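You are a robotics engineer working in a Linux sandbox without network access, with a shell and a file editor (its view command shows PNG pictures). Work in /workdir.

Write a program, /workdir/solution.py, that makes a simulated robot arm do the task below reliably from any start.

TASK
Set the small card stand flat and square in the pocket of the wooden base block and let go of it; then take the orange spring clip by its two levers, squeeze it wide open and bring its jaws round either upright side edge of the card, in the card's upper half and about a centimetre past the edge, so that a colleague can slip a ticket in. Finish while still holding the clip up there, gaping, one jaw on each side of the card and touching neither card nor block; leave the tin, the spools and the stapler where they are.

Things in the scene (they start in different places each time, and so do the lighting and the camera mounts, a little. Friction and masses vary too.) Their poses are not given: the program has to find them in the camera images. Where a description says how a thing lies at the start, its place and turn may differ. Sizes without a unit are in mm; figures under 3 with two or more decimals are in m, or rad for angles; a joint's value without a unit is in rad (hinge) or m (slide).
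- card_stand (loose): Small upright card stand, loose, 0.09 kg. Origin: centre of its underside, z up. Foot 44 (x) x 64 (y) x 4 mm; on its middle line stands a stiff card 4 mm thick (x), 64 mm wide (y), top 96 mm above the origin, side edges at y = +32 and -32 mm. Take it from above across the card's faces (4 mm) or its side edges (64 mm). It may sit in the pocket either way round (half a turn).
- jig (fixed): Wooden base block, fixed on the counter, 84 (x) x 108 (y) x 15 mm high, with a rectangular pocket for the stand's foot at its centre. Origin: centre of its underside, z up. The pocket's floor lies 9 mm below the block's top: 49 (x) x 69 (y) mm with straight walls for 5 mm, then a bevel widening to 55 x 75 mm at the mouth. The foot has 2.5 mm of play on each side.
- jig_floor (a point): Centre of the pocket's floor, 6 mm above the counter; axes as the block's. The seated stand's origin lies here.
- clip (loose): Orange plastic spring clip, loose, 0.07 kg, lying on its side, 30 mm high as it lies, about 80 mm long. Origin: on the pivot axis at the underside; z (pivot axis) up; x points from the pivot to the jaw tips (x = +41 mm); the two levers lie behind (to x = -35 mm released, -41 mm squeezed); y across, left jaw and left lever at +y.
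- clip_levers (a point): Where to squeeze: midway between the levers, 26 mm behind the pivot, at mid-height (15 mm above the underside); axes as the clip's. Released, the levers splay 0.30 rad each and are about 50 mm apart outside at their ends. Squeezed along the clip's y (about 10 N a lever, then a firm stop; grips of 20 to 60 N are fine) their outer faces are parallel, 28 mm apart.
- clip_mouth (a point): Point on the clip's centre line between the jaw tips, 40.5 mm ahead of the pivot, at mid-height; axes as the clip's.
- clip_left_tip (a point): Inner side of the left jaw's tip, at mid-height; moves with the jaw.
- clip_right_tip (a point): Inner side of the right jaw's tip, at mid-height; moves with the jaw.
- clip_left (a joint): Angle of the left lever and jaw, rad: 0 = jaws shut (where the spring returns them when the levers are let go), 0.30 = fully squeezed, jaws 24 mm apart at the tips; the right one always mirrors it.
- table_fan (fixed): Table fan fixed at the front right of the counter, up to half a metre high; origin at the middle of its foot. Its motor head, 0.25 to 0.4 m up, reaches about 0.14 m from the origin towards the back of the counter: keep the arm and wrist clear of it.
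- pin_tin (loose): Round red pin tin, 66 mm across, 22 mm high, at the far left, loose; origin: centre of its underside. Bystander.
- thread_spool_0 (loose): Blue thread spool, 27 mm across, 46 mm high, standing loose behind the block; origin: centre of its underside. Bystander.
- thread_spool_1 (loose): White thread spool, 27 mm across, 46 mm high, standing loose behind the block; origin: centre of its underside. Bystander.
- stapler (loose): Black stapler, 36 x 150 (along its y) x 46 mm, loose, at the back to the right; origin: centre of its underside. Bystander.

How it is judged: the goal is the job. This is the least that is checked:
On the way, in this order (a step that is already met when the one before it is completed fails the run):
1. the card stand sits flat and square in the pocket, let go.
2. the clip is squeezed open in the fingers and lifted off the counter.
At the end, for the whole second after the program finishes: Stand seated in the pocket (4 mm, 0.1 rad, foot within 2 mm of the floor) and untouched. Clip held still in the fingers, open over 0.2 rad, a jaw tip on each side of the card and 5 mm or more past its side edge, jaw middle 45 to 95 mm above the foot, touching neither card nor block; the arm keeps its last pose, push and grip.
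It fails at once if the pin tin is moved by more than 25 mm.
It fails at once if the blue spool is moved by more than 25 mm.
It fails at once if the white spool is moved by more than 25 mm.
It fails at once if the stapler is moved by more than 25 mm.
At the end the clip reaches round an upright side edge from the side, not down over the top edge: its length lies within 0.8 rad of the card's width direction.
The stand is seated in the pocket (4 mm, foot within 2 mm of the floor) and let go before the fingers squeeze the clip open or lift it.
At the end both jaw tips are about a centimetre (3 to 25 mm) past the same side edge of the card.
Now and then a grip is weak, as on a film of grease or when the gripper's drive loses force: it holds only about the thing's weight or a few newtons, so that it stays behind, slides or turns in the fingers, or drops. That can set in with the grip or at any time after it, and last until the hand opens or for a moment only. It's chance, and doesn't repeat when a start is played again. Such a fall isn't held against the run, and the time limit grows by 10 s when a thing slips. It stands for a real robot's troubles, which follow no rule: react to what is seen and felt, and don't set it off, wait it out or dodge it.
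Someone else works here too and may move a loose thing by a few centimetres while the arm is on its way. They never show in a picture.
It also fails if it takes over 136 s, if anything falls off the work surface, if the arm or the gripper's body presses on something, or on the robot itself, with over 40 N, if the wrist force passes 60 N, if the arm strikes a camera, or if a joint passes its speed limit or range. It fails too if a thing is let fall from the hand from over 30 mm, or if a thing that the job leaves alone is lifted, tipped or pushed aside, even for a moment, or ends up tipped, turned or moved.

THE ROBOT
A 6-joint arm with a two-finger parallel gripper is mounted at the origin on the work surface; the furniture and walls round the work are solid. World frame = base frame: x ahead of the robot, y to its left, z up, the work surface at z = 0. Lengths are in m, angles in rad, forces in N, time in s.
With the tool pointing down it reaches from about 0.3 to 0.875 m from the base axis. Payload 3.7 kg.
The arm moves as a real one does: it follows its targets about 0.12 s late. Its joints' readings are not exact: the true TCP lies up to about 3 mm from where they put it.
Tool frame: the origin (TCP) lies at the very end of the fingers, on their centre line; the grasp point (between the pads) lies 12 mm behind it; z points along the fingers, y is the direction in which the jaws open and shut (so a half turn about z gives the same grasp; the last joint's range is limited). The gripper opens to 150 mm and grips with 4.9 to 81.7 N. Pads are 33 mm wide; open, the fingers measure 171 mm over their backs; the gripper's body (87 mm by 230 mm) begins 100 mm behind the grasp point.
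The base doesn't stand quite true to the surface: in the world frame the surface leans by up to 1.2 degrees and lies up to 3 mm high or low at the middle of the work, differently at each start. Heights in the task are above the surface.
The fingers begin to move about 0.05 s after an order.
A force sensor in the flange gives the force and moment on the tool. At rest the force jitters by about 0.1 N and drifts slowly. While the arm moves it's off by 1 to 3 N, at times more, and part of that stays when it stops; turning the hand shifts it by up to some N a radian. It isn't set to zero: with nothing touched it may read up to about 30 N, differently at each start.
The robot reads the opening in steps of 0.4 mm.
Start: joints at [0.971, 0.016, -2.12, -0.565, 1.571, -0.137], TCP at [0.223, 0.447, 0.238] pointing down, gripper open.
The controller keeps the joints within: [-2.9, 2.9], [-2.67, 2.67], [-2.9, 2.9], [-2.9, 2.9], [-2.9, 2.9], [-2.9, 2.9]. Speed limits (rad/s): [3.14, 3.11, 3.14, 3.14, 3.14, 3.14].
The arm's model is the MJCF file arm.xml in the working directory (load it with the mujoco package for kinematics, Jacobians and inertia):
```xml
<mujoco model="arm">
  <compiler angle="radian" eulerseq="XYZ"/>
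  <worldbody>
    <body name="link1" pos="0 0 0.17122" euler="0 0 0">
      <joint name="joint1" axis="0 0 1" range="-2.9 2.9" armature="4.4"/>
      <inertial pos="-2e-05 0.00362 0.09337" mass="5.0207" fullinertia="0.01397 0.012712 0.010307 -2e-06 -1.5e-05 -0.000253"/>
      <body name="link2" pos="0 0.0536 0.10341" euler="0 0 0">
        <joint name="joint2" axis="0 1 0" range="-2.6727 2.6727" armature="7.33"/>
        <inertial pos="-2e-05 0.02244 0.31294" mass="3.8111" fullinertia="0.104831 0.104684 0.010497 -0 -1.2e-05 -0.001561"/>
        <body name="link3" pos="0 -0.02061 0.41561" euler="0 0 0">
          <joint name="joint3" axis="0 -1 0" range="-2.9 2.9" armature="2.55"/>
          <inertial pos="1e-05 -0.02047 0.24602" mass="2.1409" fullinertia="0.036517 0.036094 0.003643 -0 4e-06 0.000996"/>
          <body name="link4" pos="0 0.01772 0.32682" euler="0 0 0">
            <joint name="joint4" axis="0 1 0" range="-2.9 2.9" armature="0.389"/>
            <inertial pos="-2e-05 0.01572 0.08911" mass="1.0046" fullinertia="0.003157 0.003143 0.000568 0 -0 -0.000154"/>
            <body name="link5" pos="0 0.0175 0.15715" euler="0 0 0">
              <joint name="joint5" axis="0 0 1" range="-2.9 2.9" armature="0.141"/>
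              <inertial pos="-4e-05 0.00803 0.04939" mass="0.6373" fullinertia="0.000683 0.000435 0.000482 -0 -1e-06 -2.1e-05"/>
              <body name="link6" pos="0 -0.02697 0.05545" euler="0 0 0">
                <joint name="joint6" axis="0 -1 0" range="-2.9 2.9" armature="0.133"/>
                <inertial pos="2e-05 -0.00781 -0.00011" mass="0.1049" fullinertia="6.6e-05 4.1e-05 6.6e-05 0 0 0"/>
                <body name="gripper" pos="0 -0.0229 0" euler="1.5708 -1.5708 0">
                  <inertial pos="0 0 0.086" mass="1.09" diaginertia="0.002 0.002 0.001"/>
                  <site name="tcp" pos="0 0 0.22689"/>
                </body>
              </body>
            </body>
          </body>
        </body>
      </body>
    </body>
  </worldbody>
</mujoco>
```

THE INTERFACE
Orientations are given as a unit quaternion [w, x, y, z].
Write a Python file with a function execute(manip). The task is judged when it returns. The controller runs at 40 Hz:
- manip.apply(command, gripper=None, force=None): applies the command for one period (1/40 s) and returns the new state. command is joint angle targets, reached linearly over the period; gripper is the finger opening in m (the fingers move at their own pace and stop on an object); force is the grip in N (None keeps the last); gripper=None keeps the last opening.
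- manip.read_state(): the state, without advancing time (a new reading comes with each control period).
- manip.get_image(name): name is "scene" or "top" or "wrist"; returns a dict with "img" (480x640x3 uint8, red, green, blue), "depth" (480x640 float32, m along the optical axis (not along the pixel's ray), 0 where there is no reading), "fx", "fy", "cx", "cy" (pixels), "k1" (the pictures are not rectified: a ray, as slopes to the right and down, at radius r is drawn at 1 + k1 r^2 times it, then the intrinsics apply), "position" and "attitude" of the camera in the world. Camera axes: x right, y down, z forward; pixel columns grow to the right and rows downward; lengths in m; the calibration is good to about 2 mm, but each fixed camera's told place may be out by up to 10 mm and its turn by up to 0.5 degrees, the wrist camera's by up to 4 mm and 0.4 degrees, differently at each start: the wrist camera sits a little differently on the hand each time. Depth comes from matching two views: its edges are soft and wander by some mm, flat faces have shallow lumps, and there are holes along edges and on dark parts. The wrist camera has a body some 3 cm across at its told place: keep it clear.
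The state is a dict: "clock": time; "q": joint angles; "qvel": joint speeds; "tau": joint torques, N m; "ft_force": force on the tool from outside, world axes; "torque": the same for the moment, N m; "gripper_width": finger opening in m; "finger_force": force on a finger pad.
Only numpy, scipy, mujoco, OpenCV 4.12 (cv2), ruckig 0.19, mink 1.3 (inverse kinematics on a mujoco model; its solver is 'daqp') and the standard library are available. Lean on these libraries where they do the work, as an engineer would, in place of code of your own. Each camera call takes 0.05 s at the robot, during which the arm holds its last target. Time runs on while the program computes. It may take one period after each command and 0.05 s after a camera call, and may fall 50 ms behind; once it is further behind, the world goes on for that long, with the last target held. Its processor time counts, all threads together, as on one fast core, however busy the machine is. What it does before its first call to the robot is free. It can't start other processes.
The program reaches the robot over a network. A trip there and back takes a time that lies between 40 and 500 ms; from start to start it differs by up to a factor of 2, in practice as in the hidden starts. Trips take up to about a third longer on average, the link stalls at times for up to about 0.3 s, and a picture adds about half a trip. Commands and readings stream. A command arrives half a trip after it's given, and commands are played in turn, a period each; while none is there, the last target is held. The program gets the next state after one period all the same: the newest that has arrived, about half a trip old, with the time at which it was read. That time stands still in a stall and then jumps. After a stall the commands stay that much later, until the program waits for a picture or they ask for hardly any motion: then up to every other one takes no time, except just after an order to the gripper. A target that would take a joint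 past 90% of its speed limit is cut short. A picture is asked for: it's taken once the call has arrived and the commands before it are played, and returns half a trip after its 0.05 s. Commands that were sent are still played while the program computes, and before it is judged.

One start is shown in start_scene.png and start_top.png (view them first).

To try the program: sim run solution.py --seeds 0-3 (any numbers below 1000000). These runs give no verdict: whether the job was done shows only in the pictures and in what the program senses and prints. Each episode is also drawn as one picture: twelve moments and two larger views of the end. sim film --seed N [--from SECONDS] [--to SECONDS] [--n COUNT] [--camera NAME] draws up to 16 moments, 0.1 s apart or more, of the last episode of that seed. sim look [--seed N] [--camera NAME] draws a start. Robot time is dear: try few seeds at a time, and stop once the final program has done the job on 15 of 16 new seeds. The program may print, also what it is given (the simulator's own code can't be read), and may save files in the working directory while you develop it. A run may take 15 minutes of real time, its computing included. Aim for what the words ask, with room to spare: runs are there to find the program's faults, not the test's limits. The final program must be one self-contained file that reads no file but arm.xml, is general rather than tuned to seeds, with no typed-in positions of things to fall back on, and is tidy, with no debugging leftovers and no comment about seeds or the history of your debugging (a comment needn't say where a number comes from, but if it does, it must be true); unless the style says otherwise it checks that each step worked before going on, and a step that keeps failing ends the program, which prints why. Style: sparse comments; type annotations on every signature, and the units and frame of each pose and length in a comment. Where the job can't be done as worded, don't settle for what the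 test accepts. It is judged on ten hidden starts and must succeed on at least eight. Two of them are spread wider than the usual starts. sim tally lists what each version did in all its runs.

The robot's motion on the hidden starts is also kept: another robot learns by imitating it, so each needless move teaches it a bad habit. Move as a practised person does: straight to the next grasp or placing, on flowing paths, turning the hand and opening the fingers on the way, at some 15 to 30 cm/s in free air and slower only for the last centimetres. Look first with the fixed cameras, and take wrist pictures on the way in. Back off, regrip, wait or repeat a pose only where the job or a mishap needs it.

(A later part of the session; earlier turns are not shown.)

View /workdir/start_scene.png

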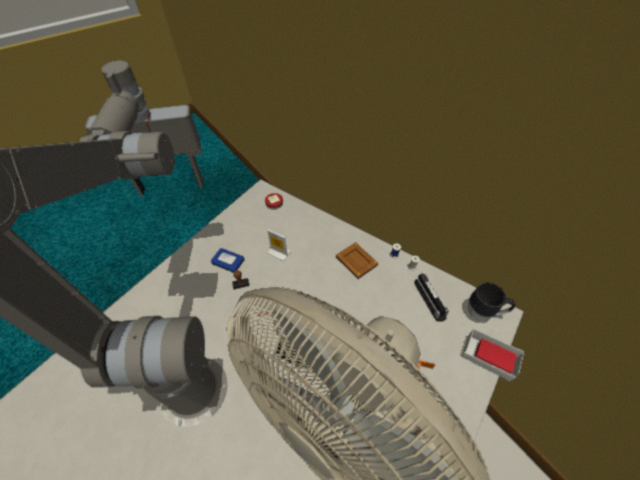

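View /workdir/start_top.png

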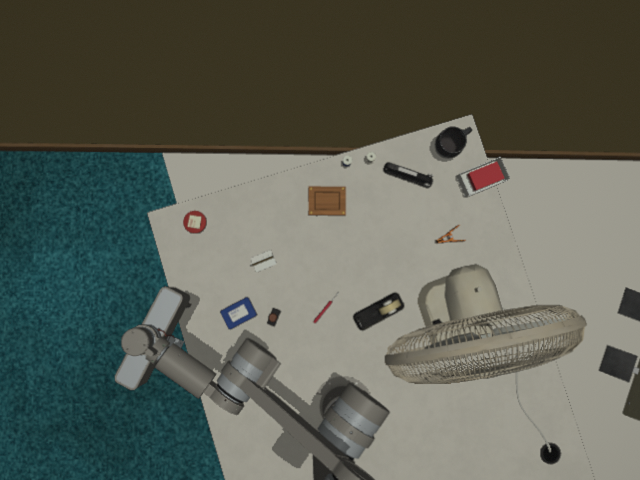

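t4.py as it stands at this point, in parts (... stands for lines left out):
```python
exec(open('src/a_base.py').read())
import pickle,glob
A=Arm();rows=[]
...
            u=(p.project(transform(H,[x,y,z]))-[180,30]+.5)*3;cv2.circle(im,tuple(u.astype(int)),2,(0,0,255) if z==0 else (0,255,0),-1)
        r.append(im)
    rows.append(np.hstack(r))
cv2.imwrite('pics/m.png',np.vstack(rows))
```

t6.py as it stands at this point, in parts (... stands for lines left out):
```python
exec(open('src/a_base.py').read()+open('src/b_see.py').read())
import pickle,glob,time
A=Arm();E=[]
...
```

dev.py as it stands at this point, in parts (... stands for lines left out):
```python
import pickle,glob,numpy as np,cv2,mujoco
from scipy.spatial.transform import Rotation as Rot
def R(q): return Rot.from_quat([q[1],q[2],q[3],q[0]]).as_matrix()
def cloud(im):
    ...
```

```bash
cd /workdir; python - <<'E'
s=open('src/a_base.py').read()
a=s.index("    def stance(self, tool");b=s.index("# ---------------------------------------------------------------- pictures")
s=s[:a]+'''    def stances(self, tools: Array) -> Array:
        """Stances for a batch of tool poses."""
        result = np.c_[tools[:, :3, 3], tools[:, :3, 2], np.zeros(len(tools))]
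        x, y, _ = np.einsum("nij,nj->in", self.skeleton(result)["axes"], tools[:, :3, 0])
        result[:, 6] = np.arctan2(y, x)
        return result

    def stance(self, tool: Array) -> Array:
        return self.stances(tool[None])[0]

    def tools(self, stances: Array) -> Array:
        result = np.tile(np.eye(4), (len(stances), 1, 1))
        result[:, :3, :3] = self.skeleton(stances)["axes"].transpose(0, 2, 1)
        result[:, :3, 3] = stances[:, :3]
        return result

    def spheres(self, stances: Array) -> tuple[Array, Array, Array]:
        """Centres (m, world) and radii (m) of spheres that fill the arm, and which of them are the hand's."""
        bones = self.skeleton(stances)
        elbow, joint4, left, tube = bones["elbow"], bones["joint4"], bones["left"], bones["tube"]
        fore = unit(joint4 - elbow)
        across, shoulder = np.cross(fore, left), self.shoulder * UP
        wrist = joint4 + self.side * left + self.tube * tube
        parts = [(shoulder + s * (elbow - shoulder) + 0.065 * left, 0.045) for s in (0.3, 0.5, 0.7, 0.85)]
        parts += [(elbow + s * left, 0.060) for s in (0.04, 0.09)]
        parts += [(elbow + s * fore + 0.012 * left + k * across, 0.019)
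                  for s in np.linspace(0, self.fore, 12) for k in (-0.023, 0.023)]
        parts += [(joint4 + s * left, 0.044) for s in (-0.022, 0.02, 0.06)]
        parts += [(joint4 - 0.048 * left + 0.026 * (np.cos(t) * fore + np.sin(t) * across), 0.018)
                  for t in np.arange(8) * np.pi / 4]
        parts += [(joint4 + self.side * left + s * tube, 0.036) for s in np.linspace(0.04, self.tube, 6)]
        parts += [(wrist - 0.045 * bones["axes"][:, 2], 0.033)]
        hand = np.vstack([lattice([-0.022, 0.022], np.linspace(-0.094, 0.094, 7), [-0.132, -0.17, -0.206]),
                          [0.066, 0.023, -0.207]])
        centres = np.concatenate([np.stack([centre for centre, _ in parts], 1),
                                  stances[:, None, :3] + hand @ bones["axes"]], 1)
        radii = np.r_[[radius for _, radius in parts], np.full(len(hand), 0.022)]
        return centres, radii, np.arange(len(radii)) >= len(parts)


'''+s[b:]
s=s.replace("valid=(bend < 0.95) & (np.abs(q) <= self.limit).all(-1), left=left, tube=tube,","left=left, tube=tube,\n                    valid=(bend < 0.95) & (bend > -0.88) & (np.abs(q) <= self.limit).all(-1),")
s=s.replace("from scipy.optimize import least_squares\n","")
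open('src/a_base.py','w').write(s)

s=open('src/b_see.py').read()
a=s.index("    def mount_error");b=s.index("    def _match")
s=s[:a]+'''    def fingertips(self) -> tuple[Array, float]:
        """Where the open fingers' tips put the tool frame (a pose in the assumed tool frame), and the fit's score."""
        lines = []
        for side in (1, -1):
            pad, end = side * self.opening / 2, -0.0025
            lines += [([0.012, pad, end], [-0.012, pad, end], [0, -side, 0])]
            lines += [([0.0147, pad + side * 0.004, end], [0.0147, pad + side * 0.0095, end], [1, 0, 0])] * 2
        edges = trace(lines, 0.001)

        def score(poses: Array, current: Array, slack: float) -> Array:
            return np.tanh(-self.edge_steps(self.shade, edges, poses, current, 2 * slack) / 0.8).mean(-1)

        seen, quality = fit(self.tool, self.tool, [0.003, 0.003, 0.002, 0, 0, 0], score)
        return inverse(self.tool) @ seen, quality

    def clutter(self, thing: Array) -> Array:
        """Points (m, world) on top of everything but the thing with the given corner points (m, world)."""
        own = np.zeros(self.height.shape, np.uint8)
        cv2.fillConvexPoly(own, cv2.convexHull((self.project(thing) / 2).astype(np.int32)), 1)
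        height = np.nan_to_num(self.height).astype(np.float32)
        flat = cv2.morphologyEx(height, cv2.MORPH_GRADIENT, np.ones((3, 3), np.uint8)) < 0.012
        keep = flat & (height > 0.008) & (height < 0.13) & (cv2.dilate(own, np.ones((7, 7), np.uint8)) == 0)
        return self.points[keep][::2]

'''+s[b:]
s=s.replace('''        return clip if quality > 0.4 else None
''','''        if quality < 0.7:  # it may lie partly on the block
            start = shifted(clip, 0.008 * UP)
            tilted, better = fit(start, start, [0.004, 0.004, 0.006, 0.12, 0.12, 0.08], score)
            if better > quality + 0.1:
                clip, quality = tilted, better
        return clip if quality > CLIP_FIT else None

    def held_clip(self, held: Array) -> Array | None:
        """Pose in the tool frame of the squeezed clip, expected at `held`."""
        pads, score = self.tool @ pose(-PAD_DEPTH * UP), self.outline_score(clip_walls(CLIP_OPEN), CLIP_HEIGHT)
        clip, quality = fit(self.tool @ held, pads, [0.003, 0.0007, 0.003, 0, 0.06, 0.01], score)
        if quality < 0.65:
            clip, quality = max((clip, quality), fit(clip, pads, [0.006, 0.0007, 0.006, 0, 0.25, 0.02], score),
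                                key=lambda result: result[1])
        return inverse(self.tool) @ clip if quality > CLIP_FIT else None

    def held_stand(self, held: Array) -> Array | None:
        """Pose in the tool frame of the gripped stand, expected at `held`."""
        pads = self.tool @ pose(-PAD_DEPTH * UP)
        stand, quality = fit(self.tool @ held, pads, [0.002, 0.001, 0.002, 0.007, 0.015, 0.012], self.stand_score)
        if quality < 0.6:
            stand, quality = max((stand, quality),
                                 fit(stand, pads, [0.005, 0.001, 0.008, 0.007, 0.12, 0.012], self.stand_score),
                                 key=lambda result: result[1])
        return inverse(self.tool) @ stand if quality > STAND_FIT else None

    def seated_stand(self, stand: Array) -> Array | None:
        """The seated stand's pose refined from `stand`."""
        stand, quality = fit(stand, stand, [0.002, 0.002, 0.001, 0, 0, 0.015], self.stand_score)
        return stand if quality > STAND_FIT else None
''')
s=s.replace('''        clip, quality = fit(start, start, [0.004, 0.003, 0, 0, 0, 0.09], self.outline_score(clip_walls(0), CLIP_HEIGHT))
''','''        score = self.outline_score(clip_walls(0), CLIP_HEIGHT)
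        clip, quality = fit(start, start, [0.004, 0.003, 0, 0, 0, 0.09], score)
''')
s=s.replace("STAND_FIT = 0.45\n\n\n","").replace("# ---------------------------------------------------------------- the wrist camera\n","# ---------------------------------------------------------------- the wrist camera\n\nSTAND_FIT, CLIP_FIT = 0.45, 0.45  # least scores of a believable fit\n\n")
s=s.replace("        level = np.median(cloud[np.abs(cloud[..., 2]) < 0.04, 2])","        bias = np.median(cloud[np.abs(cloud[..., 2]) < 0.04, 2])").replace("(eye[2] - level)","(eye[2] - bias)")
s=s.replace('''def finger_corners(opening: float) -> Array:
    """Outer corners of the fingertips (m, tool frame)."""
    return lattice([-0.0165, 0.0165], [-opening / 2 - 0.011, opening / 2 + 0.011], [0])
''','''def hand_hull(opening: float) -> Array:
    """Points (m, tool frame) on the fingers and under the gripper's body."""
    back = opening / 2 + 0.011
    return np.vstack([lattice([-0.0165, 0.0165], [-back, 0, back], [0, -0.03, -0.06, -0.09]),
                      lattice([-0.0435, 0, 0.0435], np.linspace(-0.115, 0.115, 9), [-0.112])])


STAND_HULL = np.vstack([lattice([-1, 1], [-1, 1], [0, 1]) * size for size in (FOOT, CARD)])
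CLIP_HULL = np.array([[x, side * y, z] for x, y in ((-0.038, 0.025), (-0.012, 0.018), (0.015, 0.015), (0.041, 0.012))
                      for side in (-1, 1) for z in (0, CLIP_HEIGHT)])
''')
open('src/b_see.py','w').write(s)
E
cat > src/c_plan.py <<'E'

# ---------------------------------------------------------------- grips

@dataclass
class Grips:
    """Ways to take a thing, one per row."""
    tool: Array  # tool pose in the thing's frame as the fingers close
    held: Array  # the thing's pose in the tool frame once they have closed
    opening: Array  # m, on the way in
    width: Array  # m, when holding
    cost: Array


def pinch(point: Sequence[float], yaw: float, pitch: float, roll: float = 0.0) -> Array:
    """Tool pose with its grasp point at `point` (m, the thing's frame), leaning by `pitch` between the pads."""
    return pose(point, yaw, 0, roll) @ pose(pitch=pitch, roll=np.pi) @ pose(PAD_DEPTH * UP)


def lean_cost(pitch: float) -> float:
    return 2.5 * pitch**2 + 0.2 * (abs(pitch) > 0.01)


PITCHES = np.radians(np.arange(-50, 51, 10))


def stand_grips() -> Grips:
    rows = []
    for quarter, pitch in product(range(4), PITCHES):
        tool = pinch([0, 0, CARD[2] - 0.015], quarter * np.pi / 2, pitch)
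        by_edges = quarter % 2 == 0
        width = 2 * CARD[1 if by_edges else 0]
        hides_foot = 0.7 * max(0.0, -pitch)
        rows.append((tool, inverse(tool), width + (0.028 if by_edges else 0.040), width,
                     lean_cost(pitch) + hides_foot + 1.0 * by_edges))
    return Grips(*map(np.array, zip(*rows)))


def clip_grips() -> Grips:
    """The jaws always lie on the camera's side. The clip itself turns to follow a little yaw or roll of the pads."""
    rows = []
    for pitch, roll, yaw, opening in product(PITCHES, (0, -0.24, 0.24), np.arange(-3, 4) / 10, (0.066, 0.058)):
        lowest = transform(pinch([0, 0, 0], 0, pitch, roll), hand_hull(opening))[:, 2].min()
        height = max(0.0045 - lowest, 0.017)
        held = inverse(pinch([LEVERS_X, 0, height - 0.022 * abs(roll)], 0, pitch))
        cost = lean_cost(pitch) + abs(roll) * (4 + 4 * abs(pitch)) + 5 * abs(yaw) + 0.5 * (opening < 0.06)
        rows.append((pinch([LEVERS_X, 0, height], yaw, pitch, roll), held, opening, LEVERS_SQUEEZED, cost))
    return Grips(*map(np.array, zip(*rows)))


# ---------------------------------------------------------------- planning

CRUISE = 0.060  # m above the counter: clears the spools and the stapler
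LOOK_OPENING = 0.026  # m wider than the grip needs, to keep the fingers out of the picture


@dataclass
class Plan:
    """How to take a thing: tool poses in the world, lengths in m."""
    look: Array
    above: Array
    grasp: Array
    held: Array  # the thing's pose in the tool frame
    opening: float
    width: float
    goal: int  # which of the offered goal poses to take it to


def shortfall(gap: Array, wanted: float) -> Array:
    return (np.maximum(wanted - gap, 0) / wanted) ** 2


def hand_gaps(tools: Array, openings: Array, points: Array) -> Array:
    """Signed distance (m) from the hand to the nearest of `points` (m, world), for a batch of tool poses."""
    gaps = np.ones(len(tools))
    points = points[np.linalg.norm(points[:, :2] - tools[:, :2, 3].mean(0), axis=1) < 0.25]
    for opening in np.unique(openings) if len(points) else ():
        rows = openings == opening
        local = placed(np.linalg.inv(tools[rows]), points).astype(np.float32)
        for low, high in hand_boxes(opening):
            beyond = np.abs(local - np.float32((low + high) / 2)) - np.float32((high - low) / 2)
            gaps[rows] = np.minimum(gaps[rows], beyond.max(-1).min(-1))
    return gaps


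class Planner:
    """Chooses grips and paths that keep the arm clear of the fan and the wall, and the hand clear of low things."""

    CELL, ORIGIN, SHAPE = 0.01, np.array([0.0, -0.65, 0.0]), (100, 130, 70)  # voxel grid, m, world
    FAN_AXIS, FAN_UNDERSIDE = 0.325, 0.245  # m above the counter

    def __init__(self, arm: Arm, survey: Survey, stance: Array) -> None:
        self.arm, self.rough_clutter = arm, survey.clutter()
        self.offset = np.zeros(3)  # m, what the top camera's positions are found to be short of
        self.plane = np.zeros(3)
        self.card: Array | None = None  # the stand's pose while it is not in the hand
        points = survey.cloud[survey.cloud[..., 2] > 0.06]
        centres, radii, _ = arm.spheres(stance[None])
        gap, nearest = cKDTree(centres[0]).query(points)
        points = points[(gap > radii[nearest] + 0.06) & (np.hypot(points[:, 0], points[:, 1]) > 0.135)]
        cells = np.round((points - self.ORIGIN) / self.CELL).astype(int)
        cells = cells[((cells >= 0) & (cells < self.SHAPE)).all(-1)]
        count = np.zeros(self.SHAPE, np.float32)
        np.add.at(count, tuple(cells.T), 1)
        z = np.arange(self.SHAPE[2]) * self.CELL
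        top = (z * ((count > 0) & (27 * ndimage.uniform_filter(count, 3) > 11))).max(-1)
        top = ndimage.grey_closing(top, 5)
        # Seen from above, the fan hides its lower half, which mirrors the upper one.
        bottom = np.where(top > self.FAN_UNDERSIDE, np.minimum(self.FAN_UNDERSIDE, 2 * self.FAN_AXIS - top), 0)
        solid = (z < top[..., None] + 0.001) & (z >= bottom[..., None]) & (top[..., None] > 0)
        self.distance = self.CELL * (ndimage.distance_transform_edt(~solid)
                                     - np.maximum(ndimage.distance_transform_edt(solid) - 1, 0))
        self.tall = ndimage.maximum_filter(np.where(top < 0.15, top, 0), 7)

    def _cells(self, points: Array) -> Array:
        return np.moveaxis((points - self.offset - self.ORIGIN) / self.CELL, -1, 0)

    def forget_tall(self, point: Array) -> None:
        """Drop from the map the thing that stood at `point` (m, as the top camera saw it)."""
        row, column = np.round((point - self.ORIGIN) / self.CELL).astype(int)[:2]
        self.tall[max(row - 8, 0):row + 9, max(column - 8, 0):column + 9] = 0

    def clearance(self, stances: Array) -> Array:
        """Least distance (m) from the arm to the fan, the wall, the counter or its own base; -1 if out of reach."""
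        centres, radii, of_hand = self.arm.spheres(stances)
        gap = ndimage.map_coordinates(self.distance, self._cells(centres), order=1, mode="nearest")
        gap = np.minimum(gap, np.where(of_hand, 1, centres[..., 2] - 0.05))
        gap = np.minimum(gap, np.where(centres[..., 2] < 0.36, np.hypot(centres[..., 0], centres[..., 1]) - 0.1, 1)
                         + (np.arange(len(radii)) < 6))
        return np.where(self.arm.skeleton(stances)["valid"], (gap - radii).min(-1), -1)

    def risk(self, stances: Array) -> Array:
        return 5 * shortfall(self.clearance(stances), 0.03)

    def rise(self, tools: Array, hull: Array, floor: float = CRUISE) -> Array:
        """How far (m) each tool pose must go up for `hull` (m, tool frame) to pass over what is on the counter."""
        points = placed(tools, hull)
        tall = ndimage.map_coordinates(self.tall, self._cells(points)[:2], order=0, mode="nearest")
        needed = level(self.plane, points) + np.maximum(floor, tall + 0.03)
        if self.card is not None:
            over = (np.abs(transform(inverse(self.card), points)[..., :2]) < CARD[:2] + 0.02).all(-1)
            needed = np.where(over, np.maximum(needed, self.card[2, 3] + CARD[2] + 0.014), needed)
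        return (needed - points[..., 2]).max(-1)

    def backed_off(self, tools: Array, hull: Array, floor: float) -> Array:
        """The tool poses drawn back along the fingers until `hull` is above `floor` (m) and clear of the card."""
        tools = tools.copy()
        for _ in range(3):
            lift = np.maximum(self.rise(tools, hull, floor), 0)
            tools[:, :3, 3] -= tools[:, :3, 2] * (lift / np.maximum(-tools[:, 2, 2], 0.5))[:, None]
        return tools

    def route(self, start: Array, end: Array, hull: Array) -> tuple[Array, float]:
        """Stances of a low arch from one stance to another, and its cost beyond that of a straight line."""
        s = np.linspace(0, 1, 36)
        swell, best = np.sin(np.pi * s), (np.empty(0), np.inf)
        turnings = (s, 1 - (1 - s) ** 2.5, s**2.5)
        for (index, turning), bow, lean in product(enumerate(turnings), (0, 0.06), (0, 0.3, 0.6)):
            cost = 0.15 * (index > 0) + 3 * bow + lean
            if cost >= best[1]:
                continue
            path = start + np.stack([s] * 3 + [turning] * 4, -1) * (end - start)
            path[:, 0] += bow * swell
            path[:, 4] -= lean * swell
            least = path[:, 2] + np.maximum(self.rise(self.arm.tools(path), hull), 0)
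            corners = np.sort(ConvexHull(np.c_[np.r_[s, 0, 1], np.r_[least, -1, -1]]).vertices)[:-2]
            cost += 3 * (least - path[:, 2]).max()
            path[:, 2] = np.interp(s, s[corners], least[corners])
            path = np.vstack([start, path, end])
            risk = self.risk(path)
            cost += risk.max() - risk[[0, -1]].max() + 0.2 * risk.mean()
            if cost < best[1]:
                best = path, cost
        return best

    def card_points(self) -> Array:
        if self.card is None:
            return np.empty((0, 3))
        return transform(self.card, lattice([0], np.linspace(-CARD[1], CARD[1], 9), np.linspace(0.03, CARD[2], 7)))

    def pick(self, now: Array, thing: Array, hull: Array, grips: Grips, goals: Array, goal_costs: Array,
             view: Closeup | None) -> Plan:
        """The cheapest way to take the thing at pose `thing` from stance `now` and bring it to one of `goals`."""
        count, hand = len(grips.cost), hand_hull(grips.opening.max())
        corners = transform(thing, hull)
        floor = max(CRUISE, (corners[:, 2] - level(self.plane, corners)).max() + 0.014)
        grasp = thing @ grips.tool
        above = self.backed_off(grasp, hand, floor)
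        look = self.backed_off(grasp @ pose([-0.022, 0, 0]), hand_hull(grips.opening.max() + LOOK_OPENING), floor + 0.01)
        first, taken = self.arm.stances(look if view is None else above), self.arm.stances(grasp)

        def effort(start: Array, end: Array) -> Array:
            step = end - start
            return (3 * np.linalg.norm(step[..., :3], axis=-1) + 0.3 * np.linalg.norm(step[..., 3:6], axis=-1)
                    + 0.2 * np.abs(step[..., 6]))

        cost = grips.cost + np.maximum(self.risk(first), self.risk(taken)) + 10 * np.abs(first - taken)[:, 6].round()
        cost += effort(now, first) * (1 if view is None else 3)
        cost += 100 * shortfall(-grasp[:, 2, 2] - 0.45, 0.1)
        finish = (goals[:, None] @ np.linalg.inv(grips.held)).reshape(-1, 4, 4)
        last = self.arm.stances(finish)
        onward = self.risk(last).reshape(-1, count) + goal_costs[:, None] + effort(taken, last.reshape(-1, count, 7))
        if hull is CLIP_HULL:
            onward += 8 * shortfall(hand_gaps(finish, np.tile(grips.width, len(goals)), self.card_points()),
                                    0.01).reshape(-1, count)
            cost += 8 * shortfall(hand_gaps(grasp, grips.opening, self.card_points()), 0.012)
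        rows = np.argsort(cost + onward.min(0))[:80]
        rough = self.rough_clutter + self.offset
        rough = rough[np.linalg.norm(rough[:, :2] - thing[:2, 3], axis=1) > 0.06]
        cost[rows] += 0.4 * shortfall(hand_gaps(grasp[rows], grips.opening[rows], rough), 0.01)
        if view is not None:
            cost[rows] += 6 * shortfall(hand_gaps(grasp[rows], grips.opening[rows], view.clutter(corners)), 0.005)
        total = cost[rows] + onward[:, rows]
        best = np.inf, 0, 0
        for goal, index in zip(*np.unravel_index(np.argsort(total, axis=None)[:8], total.shape)):
            row, value = rows[index], total[goal, index]
            if value >= best[0] - 0.3:
                break
            load = np.vstack([hand_hull(grips.width[row]), transform(grips.held[row], hull)])
            value += self.route(now, first[row], hand)[1] + self.route(taken[row], last[goal * count + row], load)[1]
            best = min(best, (value, goal, row))
        _, goal, row = best
        if min(self.clearance(np.array([first[row], taken[row], last[goal * count + row]]))) < -0.02:
            raise Failure("there is no grip that keeps the arm in reach and clear of the fan")
        return Plan(look[row], above[row], grasp[row], grips.held[row], grips.opening[row], grips.width[row], goal)

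E
sed -i 's/^from scipy.spatial.transform/from scipy.spatial import ConvexHull, cKDTree\nfrom scipy.spatial.transform/' src/a_base.py
cat > src/d_job.py <<'E'

# ---------------------------------------------------------------- moving and sensing

FAST, NEAR, GENTLE = 0.27, 0.13, 0.04  # m/s
Leg = tuple[Array, float]  # a stance, and the speed (m/s) on the way to it


class Robot:
    """Smooth, force-guarded motion, the gripper and the wrist camera."""

    def __init__(self, manip: Any, arm: Arm) -> None:
        self.manip, self.arm = manip, arm
        self.state: State = manip.read_state()
        self.q = self.state["q"].copy()
        self.stance = arm.stance(arm.tcp(self.q))
        self.opening, self.holding = self.state["gripper_width"], 0.0  # m; holding is 0 with an empty hand
        self.order: dict[str, float] = {}
        self.told_mount = self.true_mount = np.eye(4)  # the wrist camera's pose in the tool frame
        self.mount_quality = 0.0

    def step(self, q: Array) -> None:
        self.q, self.state = q, self.manip.apply(q, **self.order)
        self.order = {}

    def tool(self) -> Array:
        return self.arm.tools(self.stance[None])[0]

    def slipped(self) -> bool:
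        return self.holding > 0 and abs(self.state["gripper_width"] - self.holding) > 0.0025

    def _timed(self, legs: Sequence[Leg]) -> Array:
        """Stances one period apart: steady speed along each leg, with the corners, start and stop rounded off."""
        knots = np.array([self.stance] + [stance for stance, _ in legs])
        steps = np.diff(knots, axis=0)
        joints = np.abs(np.diff(self.arm.skeleton(knots)["q"], axis=0))
        spans = np.max([np.linalg.norm(steps[:, :3], axis=1) / [speed for _, speed in legs],
                        np.linalg.norm(steps[:, 3:6], axis=1) / 0.7, joints.max(1) / 1.7], axis=0)
        times, blend = np.r_[0, np.cumsum(spans + 1e-6)], np.hanning(21)[1:-1]
        clock = np.arange(1 - len(blend), times[-1] / PERIOD + len(blend)) * PERIOD
        return np.stack([np.convolve(np.interp(clock, times, column), blend / blend.sum(), "valid")
                         for column in knots.T], -1)[1:]

    def move(self, legs: Sequence[Leg], force_limit: float = 14.0, mind_grip: bool = True) -> bool:
        """Follow the legs. Returns False after stopping for a slip, or backing away from a contact."""
        path = self._timed(legs)
        bones = self.arm.skeleton(path)
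        if not bones["valid"].all():
            raise Failure("the way leads out of the arm's reach")
        joints, calm = bones["q"], self.state["ft_force"].copy()
        for index, q in enumerate(joints):
            self.step(q)
            calm += 0.02 * (self.state["ft_force"] - calm)
            if np.linalg.norm(self.state["ft_force"] - calm) > force_limit:
                touch = np.linalg.norm(joints[:index + 1] - self.state["q"], axis=1).argmin()
                rest = np.linspace(index, max(touch - 3, 0), 8)[1:]
            elif mind_grip and self.slipped():
                rest = np.minimum(index + np.cumsum(np.linspace(1, 0, 9)[1:]), len(path) - 1)
            else:
                continue
            path = np.stack([np.interp(rest, np.arange(len(path)), column) for column in path.T], -1)
            for q in self.arm.skeleton(path)["q"]:
                self.step(q)
            self.stance = path[-1]
            return False
        self.stance = path[-1]
        return True

    def straight(self, *legs: tuple[Array, float], force_limit: float = 14.0, mind_grip: bool = True) -> bool:
        """Like `move`, with tool poses in place of stances."""
        return self.move([(self.arm.stance(tool), speed) for tool, speed in legs], force_limit, mind_grip)

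    def spread(self, opening: float) -> None:
        """Set the fingers going to `opening` (m) without waiting for them."""
        self.opening, self.holding = opening, 0.0
        self.order = dict(gripper=opening, force=30.0)

    def release(self, opening: float) -> None:
        """Open to `opening` (m), and wait until the fingers are clear of what they held."""
        clear = min(self.state["gripper_width"] + 0.004, opening - 0.002)
        self.spread(opening)
        for _ in range(100):
            self.step(self.q)
            if self.state["gripper_width"] >= clear:
                return
        raise Failure("the fingers do not open")

    def grip(self, width: float, force: float) -> bool:
        """Close the fingers; True once they hold something of `width` (m) firmly."""
        self.order, since, last = dict(gripper=0.0, force=force), self.state["clock"], self.state["gripper_width"]
        for _ in range(160):
            self.step(self.q)
            clock, now = self.state["clock"], self.state["gripper_width"]
            if abs(now - last) > 0.0006 or now > self.opening - 0.002:
                since, last = clock, now
            if abs(now - width) < 0.0025 and self.state["finger_force"] > 0.6 * force and clock - since > 0.04:
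                self.holding = now
                return True
            if clock - since > 0.5:
                break
        return False

    def learn_mount(self) -> dict[str, Any]:
        """Take a wrist picture with the arm at rest, and learn from it where the camera is said to sit."""
        raw = self.manip.get_image("wrist")
        self.told_mount = self.true_mount = inverse(self.arm.tcp(self.state["q"])) @ Picture(raw).camera
        return raw

    def look(self) -> Closeup:
        """A wrist picture. With open fingers, their tips serve to correct the camera's place on the hand."""
        raw = self.manip.get_image("wrist")
        self.state = self.manip.read_state()
        opening = self.state["gripper_width"]
        view = Closeup(raw, self.told_mount, self.true_mount, opening)
        if opening > 0.06 and abs(opening - self.opening) < 0.001 and self.mount_quality < 0.7:
            error, quality = view.fingertips()
            if quality > max(self.mount_quality, 0.3):
                self.true_mount, self.mount_quality = inverse(error) @ self.true_mount, quality
                view = Closeup(raw, self.told_mount, self.true_mount, opening)
        return view


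# ---------------------------------------------------------------- the job

TRIES = 5
STAND_FORCE, CLIP_FORCE = 22.0, 38.0  # N
JAW_HEIGHT, JAW_REACH = 0.072, 0.011  # m above the stand's origin, and past the card's edge
SEATS = np.array([pose(POCKET_FLOOR * UP, yaw) for yaw in (0, np.pi)])  # stand poses in the block's frame
OFFERS = list(product((1, -1), (0.0, -0.2, 0.2, -0.35, 0.35)))  # which edge of the card, and the clip's tilt


def offered(stand: Array, offer: int, reach: float) -> Array:
    """Pose of the open clip with its tips `reach` (m) past a side edge of the card."""
    side, tilt = OFFERS[offer]
    return stand @ pose([0, side * (CARD[1] - reach), JAW_HEIGHT], -side * np.pi / 2, tilt) @ pose(-CLIP_TIP)


def misfit(actual: Array, wanted: Array) -> tuple[float, float]:
    """Distance (m) and angle (rad) between two poses."""
    change = inverse(wanted) @ actual
    return float(np.linalg.norm(change[:3, 3])), float(Rotation.from_matrix(change[:3, :3]).magnitude())


class Job:
    """Keeps the best known poses of the block, the stand and the clip, and works through the steps."""

    def __init__(self, manip: Any) -> None:
        self.arm, self.stand_grips, self.clip_grips = Arm(), stand_grips(), clip_grips()
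        self.robot = Robot(manip, self.arm)
        self.home = self.robot.stance
        survey = Survey(Picture(manip.get_image("top")))
        raw = self.robot.learn_mount()
        self.planner = Planner(self.arm, survey, self.home)
        block = survey.block()
        if block is None:
            raise Failure("the top camera does not find the block")
        self.block = self.surveyed_block = block
        stand, clip = survey.stand(), survey.clip(block)
        view = Closeup(raw, self.robot.told_mount, self.robot.told_mount, self.robot.opening)
        if stand is None:  # the hand may hide it from above
            stand = view.find_stand(view.tool)
        if clip is None:
            clip = view.find_clip(view.tool @ pose([0.05, 0.05, 0]))
        if stand is None or clip is None:
            raise Failure(f"no camera finds the {'stand' if stand is None else 'clip'}")
        self.stand, self.clip = stand, clip
        self.planner.forget_tall(stand[:3, 3])

    def run(self) -> None:
        self.seat_stand()
        for _ in range(TRIES):
            plan = self.take_clip()
            if self.offer_clip(plan):
                return
        raise Failure("the clip keeps slipping")

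    def report(self, message: str) -> None:
        print(f"{self.robot.state['clock']:5.1f} s: {message}")

    def travel(self, tool: Array, load: Array | None = None, then: Sequence[tuple[Array, float]] = (),
               mind_grip: bool = True) -> bool:
        """Arch over to a tool pose carrying `load` (points, m, tool frame), and flow on along the legs `then`."""
        hull = hand_hull(self.robot.holding or self.robot.opening)
        path, _ = self.planner.route(self.robot.stance, self.arm.stance(tool),
                                     hull if load is None else np.vstack([hull, load]))
        legs = [(stance, FAST) for stance in path[1:]] + [(self.arm.stance(to), speed) for to, speed in then]
        return self.robot.move(legs, mind_grip=mind_grip)

    def look(self) -> Closeup:
        view = self.robot.look()
        self.planner.plane = view.plane
        return view

    def sight(self, name: str, guess: Array, hull: Array, plan_for: Callable[[Array, Closeup | None], Plan],
              find: Callable[[Closeup, Array], Array | None]) -> tuple[Closeup, Array]:
        """Go to where a thing is taken from, and measure its pose there."""
        misses = 0
        for _ in range(TRIES + 1):
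            plan = plan_for(guess, None)
            self.robot.spread(plan.opening + LOOK_OPENING)
            self.travel(plan.look @ pose([-0.02 * misses, 0, -0.09 * misses]))
            view = self.look()
            found = find(view, guess)
            if found is not None and view.sees(transform(found, hull)).mean() > 0.6:
                return view, found
            self.report(f"the {name} is not in full view")
            if found is not None:
                guess, misses = found, 0
            elif misses == 0:
                misses = 1
            else:
                guess, misses = self.survey_again(name), 0
        raise Failure(f"the wrist camera does not find the {name}")

    def survey_again(self, name: str) -> Array:
        self.travel(self.arm.tools(self.home[None])[0])
        survey = Survey(Picture(self.robot.manip.get_image("top")))
        found = survey.stand() if name == "stand" else survey.clip(self.surveyed_block)
        if found is None:
            raise Failure(f"the {name} is lost")
        return shifted(found, self.planner.offset)

    def take(self, plan: Plan, force: float) -> bool:
        """Go down round the thing and grip it; after a failure the hand is open and back above it."""
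        robot = self.robot
        robot.spread(plan.opening)
        way_in = [(plan.grasp @ pose(-0.008 * UP), NEAR), (plan.grasp, GENTLE)]
        distance, angle = misfit(robot.tool(), plan.above)
        if distance < 0.06 and angle < 0.4:
            arrived = robot.straight((plan.above, NEAR), *way_in, force_limit=8.0)
        else:
            arrived = self.travel(plan.above, then=way_in)
        if arrived and robot.grip(plan.width, force):
            return True
        self.report("the fingers did not get a firm hold" if arrived else "the hand touched something")
        self.let_go(plan.opening)
        return False

    def let_go(self, opening: float) -> None:
        """Open the fingers and draw them back to a safe height."""
        self.robot.release(opening)
        self.robot.straight((self.planner.backed_off(self.robot.tool()[None], hand_hull(opening), CRUISE)[0], NEAR),
                            force_limit=40.0)

    def put_back(self, plan: Plan, hull: Array) -> None:
        """Set a badly held thing down where it was taken from, feeling for the counter."""
        load = transform(plan.held, hull)
        self.travel(shifted(plan.grasp, 0.07 * UP), np.vstack([load, load + 0.02 * plan.grasp[2, :3] * -1]),
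                    mind_grip=False)
        self.robot.straight((plan.grasp, 0.05), force_limit=4.0, mind_grip=False)
        self.let_go(plan.opening)

    def dropped(self, plan: Plan, at: Array) -> Array:
        """Best guess at the pose of a thing that left the fingers with the tool at pose `at`."""
        thing = at @ plan.held
        return lying(self.planner.plane, thing[:3, 3], heading(thing))

    # The stand

    def plan_stand(self, stand: Array, view: Closeup | None) -> Plan:
        self.planner.card = None
        plan = self.planner.pick(self.robot.stance, stand, STAND_HULL, self.stand_grips, self.block @ SEATS,
                                 np.zeros(2), view)
        self.planner.card = stand
        return plan

    def seat_stand(self) -> None:
        view = None
        for _ in range(TRIES):
            if view is None:
                view, self.stand = self.sight("stand", self.stand, STAND_HULL, self.plan_stand, Closeup.find_stand)
            plan, view = self.plan_stand(self.stand, view), None
            if self.take(plan, STAND_FORCE) and self.lower_stand(plan):
                view = self.check_seat(plan)
                if view is not None and self.is_seated():
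                    self.report("the stand is seated")
                    return
                self.report("the stand is not seated")
        raise Failure("the stand could not be seated")

    def lower_stand(self, plan: Plan) -> bool:
        """Carry the stand to the block and lower it into the pocket; False if it had to be given up on the way."""
        robot, held = self.robot, plan.held
        self.planner.card = None
        for _ in range(3):
            load = transform(held, STAND_HULL)
            seat = self.block @ SEATS[plan.goal] @ inverse(held)
            behind = min(0.0, transform(inverse(seat), self.block[:3, 3])[0])
            self.travel(self.planner.backed_off((seat @ pose([behind, 0, 0]))[None], load, CRUISE)[0], load)
            last_held = self.arm.tcp(robot.state["q"])
            view = self.look()
            held = None if robot.slipped() else view.held_stand(held)
            if held is None:
                self.report("the stand slipped")
                break
            block = view.find_block(self.block)
            if block is None:
                self.report("the block is not in full view")
                continue
            self.place_block(block)
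            seat = shifted(block @ SEATS[plan.goal] @ inverse(held), 0.0004 * UP)
            if self.travel_short(shifted(seat, 0.045 * UP), load, [(shifted(seat, 0.015 * UP), NEAR), (seat, GENTLE)]):
                self.stand = block @ SEATS[plan.goal]
                return True
            last_held = self.arm.tcp(robot.state["q"])
            if not robot.slipped() and robot.tool()[2, 3] - seat[2, 3] < 0.004:
                self.stand = block @ SEATS[plan.goal]
                return True
            self.report("the stand did not go in")
        if robot.state["gripper_width"] > plan.width - 0.002:
            self.put_back(plan, STAND_HULL)
        else:
            self.stand = self.planner.card = self.dropped(plan, last_held)
        return False

    def travel_short(self, tool: Array, load: Array, then: Sequence[tuple[Array, float]]) -> bool:
        return self.robot.straight((tool, NEAR), *then, force_limit=7.0)

    def place_block(self, block: Array) -> None:
        """Take in a close measurement of the block, which also tells the top camera's error."""
        offset = (block - self.surveyed_block)[:3, 3] * [1, 1, 0]
        self.clip = shifted(self.clip, offset - self.planner.offset)
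        self.block, self.planner.offset = block, offset

    def check_seat(self, plan: Plan) -> Closeup | None:
        """Let go, draw back over the card and measure the stand; None if it is not seen."""
        robot, opening = self.robot, plan.opening + LOOK_OPENING
        self.planner.card = self.stand
        robot.release(opening)
        clear = self.planner.backed_off(robot.tool()[None], hand_hull(opening), CARD[2] + 0.022)[0]
        robot.straight((clear, 0.2), force_limit=30.0)
        view = self.look()
        block, stand = view.find_block(self.block), view.find_stand(self.stand)
        if block is not None:
            self.place_block(block)
        if stand is None:
            return None
        self.stand = self.planner.card = stand
        return view

    def is_seated(self) -> bool:
        local = inverse(self.block) @ self.stand
        foot = transform(local, STAND_HULL[STAND_HULL[:, 2] == 0])
        return bool(np.abs(local[:2, 3]).max() < 0.004 and abs(wrap(heading(local), np.pi)) < 0.1
                    and foot[:, 2].max() - POCKET_FLOOR < 0.0032)

    # The clip

    def plan_clip(self, clip: Array, view: Closeup | None) -> Plan:
        goals = np.array([offered(self.stand, offer, JAW_REACH) for offer in range(len(OFFERS))])
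        return self.planner.pick(self.robot.stance, clip, CLIP_HULL, self.clip_grips, goals,
                                 np.array([5 * abs(tilt) for _, tilt in OFFERS]), view)

    def take_clip(self) -> Plan:
        for _ in range(TRIES):
            view, self.clip = self.sight("clip", self.clip, CLIP_HULL, self.plan_clip, Closeup.find_clip)
            plan = self.plan_clip(self.clip, view)
            if self.take(plan, CLIP_FORCE):
                return plan
        raise Failure("the clip could not be gripped")

    def offer_clip(self, plan: Plan) -> bool:
        """Bring the open jaws round the card's edge; False if the clip had to be given up."""
        robot, held = self.robot, plan.held

        def tool_at(reach: float) -> Array:
            return offered(self.stand, plan.goal, reach) @ inverse(held)

        self.travel(tool_at(-0.032), transform(held, CLIP_HULL), [(tool_at(-0.014), NEAR)])
        for _ in range(TRIES):
            last_held = self.arm.tcp(robot.state["q"])
            view = self.look()
            seen = None if robot.slipped() else view.held_clip(held)
            if seen is None or misfit(seen, plan.held)[1] > 0.45:
                break
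            held, stand = seen, view.seated_stand(self.stand)
            if stand is not None:
                self.stand = stand
            tips = transform(inverse(offered(self.stand, plan.goal, JAW_REACH)) @ view.tool @ held, CLIP_TIP) - CLIP_TIP
            if (np.abs(tips) < [0.003, 0.003, 0.008]).all() and not robot.slipped():
                self.report("the open clip is round the card's edge")
                return True
            if tips[0] < -0.05:
                self.travel(tool_at(-0.032), transform(held, CLIP_HULL), [(tool_at(-0.014), NEAR)])
            elif tips[0] < -JAW_REACH:
                robot.straight((tool_at(-0.008), NEAR), (tool_at(JAW_REACH), 0.05), force_limit=5.0)
            else:
                robot.straight((tool_at(JAW_REACH), GENTLE), force_limit=5.0)
        self.report("the clip slipped")
        if robot.state["gripper_width"] > 0.015:
            self.put_back(plan, CLIP_HULL)
        else:
            self.clip = self.dropped(plan, last_held)
        return False


def execute(manip: Any) -> None:
    cv2.setNumThreads(1)
    try:
        Job(manip).run()
    except Failure as reason:
        print(f"Giving up: {reason}")
E
cat > build.sh <<'E'
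cat src/a_base.py src/b_see.py src/c_plan.py src/d_job.py > solution.py
cat solution.py src/z_dev.py > devrun.py
E
cat > src/z_dev.py <<'E'

import pickle,time,traceback
_execute=execute
def f3(T): return None if T is None else (np.round(T[:3,3]*1e3,1).tolist(),np.round(Rotation.from_matrix(T[:3,:3]).as_euler('ZYX'),3).tolist())
Q=[];FITS=[];REC=dict(pics=[],log=[],fits=[])
_fit=fit
def fit(*a):
    r=_fit(*a);Q.append(round(r[1],2));return r
def spy(cls,name,show):
    f=getattr(cls,name)
    def g(self,*a,**k):
        Q.clear();r=f(self,*a,**k);print('  ',name,show(self,a,r),Q or '')
        if cls is Closeup: REC['fits'].append((len(REC['pics'])-1,name,self.camera,self.tool,r))
        return r
    setattr(cls,name,g)
for n in('find_block','find_clip','find_stand','seated_stand'): spy(Closeup,n,lambda s,a,r:(f3(r),'d',None if r is None else np.round((r-a[0])[:3,3]*1e3,1).tolist()))
for n in('held_clip','held_stand'): spy(Closeup,n,lambda s,a,r:f3(None if r is None else inverse(a[0])@r))
spy(Closeup,'fingertips',lambda s,a,r:f3(r[0])[0])
spy(Planner,'pick',lambda s,a,r:(f3(inverse(a[1])@r.grasp@pose(roll=np.pi))[1],r.goal,r.opening,np.round(s.clearance(s.arm.stances(np.array([r.look,r.grasp,a[4][r.goal]@inverse(r.held)])))*1e3).tolist()))
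spy(Robot,'grip',lambda s,a,r:(r,s.state['clock'],round(s.state['gripper_width'],4),round(s.state['finger_force'],1)))
spy(Job,'is_seated',lambda s,a,r:f3(inverse(s.block)@s.stand))
_move=Robot.move
def move(self,*a,**k):
    r=_move(self,*a,**k)
    if not r: print('   STOP',self.state['clock'],self.state['gripper_width'],self.state['finger_force'],self.state['ft_force'].round(1),self.stance.round(3))
    return r
Robot.move=move
class Tap:
    def __init__(s,m): s.m=m;s.name=f'data/r_{time.time():.3f}.pkl';print(s.name)
    def read_state(s): return s.m.read_state()
    def apply(s,q,**k):
        try: st=s.m.apply(q,**k)
        except BaseException: s.save();raise
        REC['log'].append((q,k,st));return st
    def get_image(s,n):
        r=s.m.get_image(n);REC['pics'].append((n,r,s.m.read_state()));return r
    def save(s): pickle.dump(REC,open(s.name,'wb'))
def execute(manip):
    for v in REC.values(): v.clear()
    t=Tap(manip)
    try: _execute(t)
    except Exception: print(traceback.format_exc())
    t.save()
E
sh build.sh; cat > t7.py <<'E'
exec(open('devrun.py').read())
import glob
from dev import hm
A=Arm();SG=stand_grips();CG=clip_grips();ims=[]
for f in sorted(glob.glob('data/p_*')):
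    d=pickle.load(open(f,'rb'));t=time.time()
    s=Survey(Picture(d['top']));b=s.block();c=s.clip(b);st=s.stand();now=A.stance(A.tcp(d['s']['q']));t1=time.time()
    P=Planner(A,s,now);P.forget_tall(st[:3,3]);t2=time.time()
    ims.append(cv2.resize(hm((P.distance<=0).sum(2)[::-1,::-1],0,50),None,fx=4,fy=4,interpolation=0))
    print(f3(st)[0],f3(c),'test',np.round(1e3*P.clearance(A.stances(np.array([pose(p,0,0,np.pi) for p in[(.468,-.28,.125),(.5,-.08,.01),(.6,-.18,.01),(.66,-.22,.05)]])))))
    p=P.pick(now,st,STAND_HULL,SG,b@SEATS,np.zeros(2),None);t3=time.time()
    P.card=S=b@SEATS[0];n2=A.stance(shifted(S@inverse(p.held),.05*UP))
    p=P.pick(n2,c,CLIP_HULL,CG,np.array([offered(S,o,JAW_REACH) for o in range(10)]),np.array([5*abs(t) for _,t in OFFERS]),None)
    print('   ',np.diff([t,t1,t2,t3,time.time()]).round(2))
cv2.imwrite('pics/m.png',np.vstack([np.hstack(ims[i:i+4]) for i in range(0,12,4)]))
E
python t7.py
```

View /workdir/pics/m.png

```text
[497.0, 331.0, 0.0] ([545.0, -137.0, 0.0], [-0.349, 0.0, 0.0]) test [-38.  20.  11.   9.]
   pick ([1.571, 0.0, -0.0], np.int64(0), np.float64(0.044), [179.0, 176.0, 77.0]) 
   pick ([-0.0, 0.175, -0.0], np.int64(5), np.float64(0.066), [44.0, 36.0, 50.0]) 
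    [1.14 0.9  0.09 0.53]
[449.0, 307.0, 0.0] ([557.0, -122.0, 0.0], [-1.571, 0.0, 0.0]) test [-27.  30.  26.  29.]
   pick ([1.571, 0.0, -0.0], np.int64(1), np.float64(0.044), [189.0, 184.0, 148.0]) 
   pick ([0.0, 0.0, -0.0], np.int64(5), np.float64(0.066), [84.0, 70.0, 117.0]) 
    [1.03 0.69 0.09 0.58]
[566.0, 316.0, 0.0] ([530.0, -212.0, 0.0], [2.094, 0.0, 0.0]) test [-42.  21.   0.  15.]
   pick ([1.571, 0.0, -0.0], np.int64(0), np.float64(0.044), [150.0, 148.0, 33.0]) 
   pick ([0.086, 0.339, 0.255], np.int64(5), np.float64(0.066), [35.0, 29.0, 35.0]) 
    [0.85 0.65 0.07 0.45]
[515.0, 301.0, 0.0] ([647.0, -23.0, 0.0], [-1.222, 0.0, 0.0]) test [-42.   0.   9.  19.]
   pick ([1.571, 0.0, -0.0], np.int64(0), np.float64(0.044), [168.0, 167.0, 47.0]) 
   pick ([0.0, 0.0, -0.0], np.int64(0), np.float64(0.066), [116.0, 99.0, 117.0]) 
    [0.85 0.83 0.07 0.44]
[581.0, -164.0, 0.0] ([512.0, 274.0, 0.0], [0.349, 0.0, 0.0]) test [-37.  -1.   9.   8.]
   pick ([1.571, 0.175, -0.0], np.int64(0), np.float64(0.044), [43.0, 46.0, 103.0]) 
   pick ([0.0, 0.0, -0.0], np.int64(0), np.float64(0.066), [168.0, 170.0, 126.0]) 
    [0.85 0.66 0.08 0.45]
[485.0, -251.0, 0.0] ([533.0, 319.0, 0.0], [-2.618, 0.0, 0.0]) test [-32.   2.  19.  23.]
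   pick ([-1.571, 0.524, -0.0], np.int64(1), np.float64(0.044), [64.0, 20.0, 155.0]) 
   pick ([0.2, 0.0, -0.0], np.int64(0), np.float64(0.066), [172.0, 158.0, 148.0]) 
    [0.87 0.55 0.09 0.52]
[575.0, 235.0, 0.0] ([611.0, -203.0, 0.0], [1.396, 0.0, 0.0]) test [-23.  11.   9.  19.]
   pick ([1.571, 0.0, -0.0], np.int64(0), np.float64(0.044), [142.0, 138.0, 86.0]) 
   pick ([-0.0, 0.349, -0.0], np.int64(5), np.float64(0.066), [38.0, 38.0, 93.0]) 
    [0.71 0.59 0.07 0.41]
[587.0, 235.0, 0.0] ([467.0, -38.0, 0.0], [0.0, 0.0, 0.0]) test [-27.  -6.   9.  15.]
   pick ([1.571, 0.0, -0.0], np.int64(0), np.float64(0.044), [162.0, 159.0, 54.0]) 
   pick ([0.0, 0.349, -0.0], np.int64(5), np.float64(0.066), [60.0, 47.0, 60.0]) 
    [0.81 0.5  0.07 0.49]
[437.0, 280.0, 0.0] ([473.0, -206.0, 0.0], [0.698, 0.0, 0.0]) test [-37.  18.   6.   8.]
   pick ([-1.571, 0.0, -0.0], np.int64(0), np.float64(0.044), [169.0, 159.0, 41.0]) 
   pick ([-0.0, 0.524, -0.0], np.int64(5), np.float64(0.066), [37.0, 30.0, 80.0]) 
    [0.98 0.74 0.07 0.49]
[527.0, -281.0, 0.0] ([368.0, 421.0, 0.0], [1.396, 0.0, 0.0]) test [-42.  21.  15.  15.]
   pick ([1.571, 0.524, -0.0], np.int64(0), np.float64(0.044), [59.0, 23.0, 170.0]) 
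   pick ([0.0, -0.175, -0.0], np.int64(0), np.float64(0.066), [109.0, 140.0, 172.0]) 
    [1.   0.79 0.09 0.59]
[638.0, -209.0, 0.0] ([374.0, 427.0, 0.0], [-2.618, 0.0, 0.0]) test [-47.  -1.   2.  -4.]
   pick ([-1.571, 0.349, -0.0], np.int64(0), np.float64(0.044), [43.0, 33.0, 26.0]) 
   pick ([-0.1, 0.0, -0.0], np.int64(0), np.float64(0.066), [182.0, 184.0, 57.0]) 
    [0.96 0.66 0.09 0.4 ]
[590.0, -149.0, 0.0] ([455.0, 208.0, 0.0], [-1.92, 0.0, 0.0]) test [-34.  38.   9.  19.]
   pick ([-1.571, 0.0, -0.0], np.int64(0), np.float64(0.044), [43.0, 26.0, 90.0]) 
   pick ([0.0, 0.0, -0.0], np.int64(0), np.float64(0.066), [155.0, 149.0, 121.0]) 
    [0.81 0.48 0.08 0.55]
```

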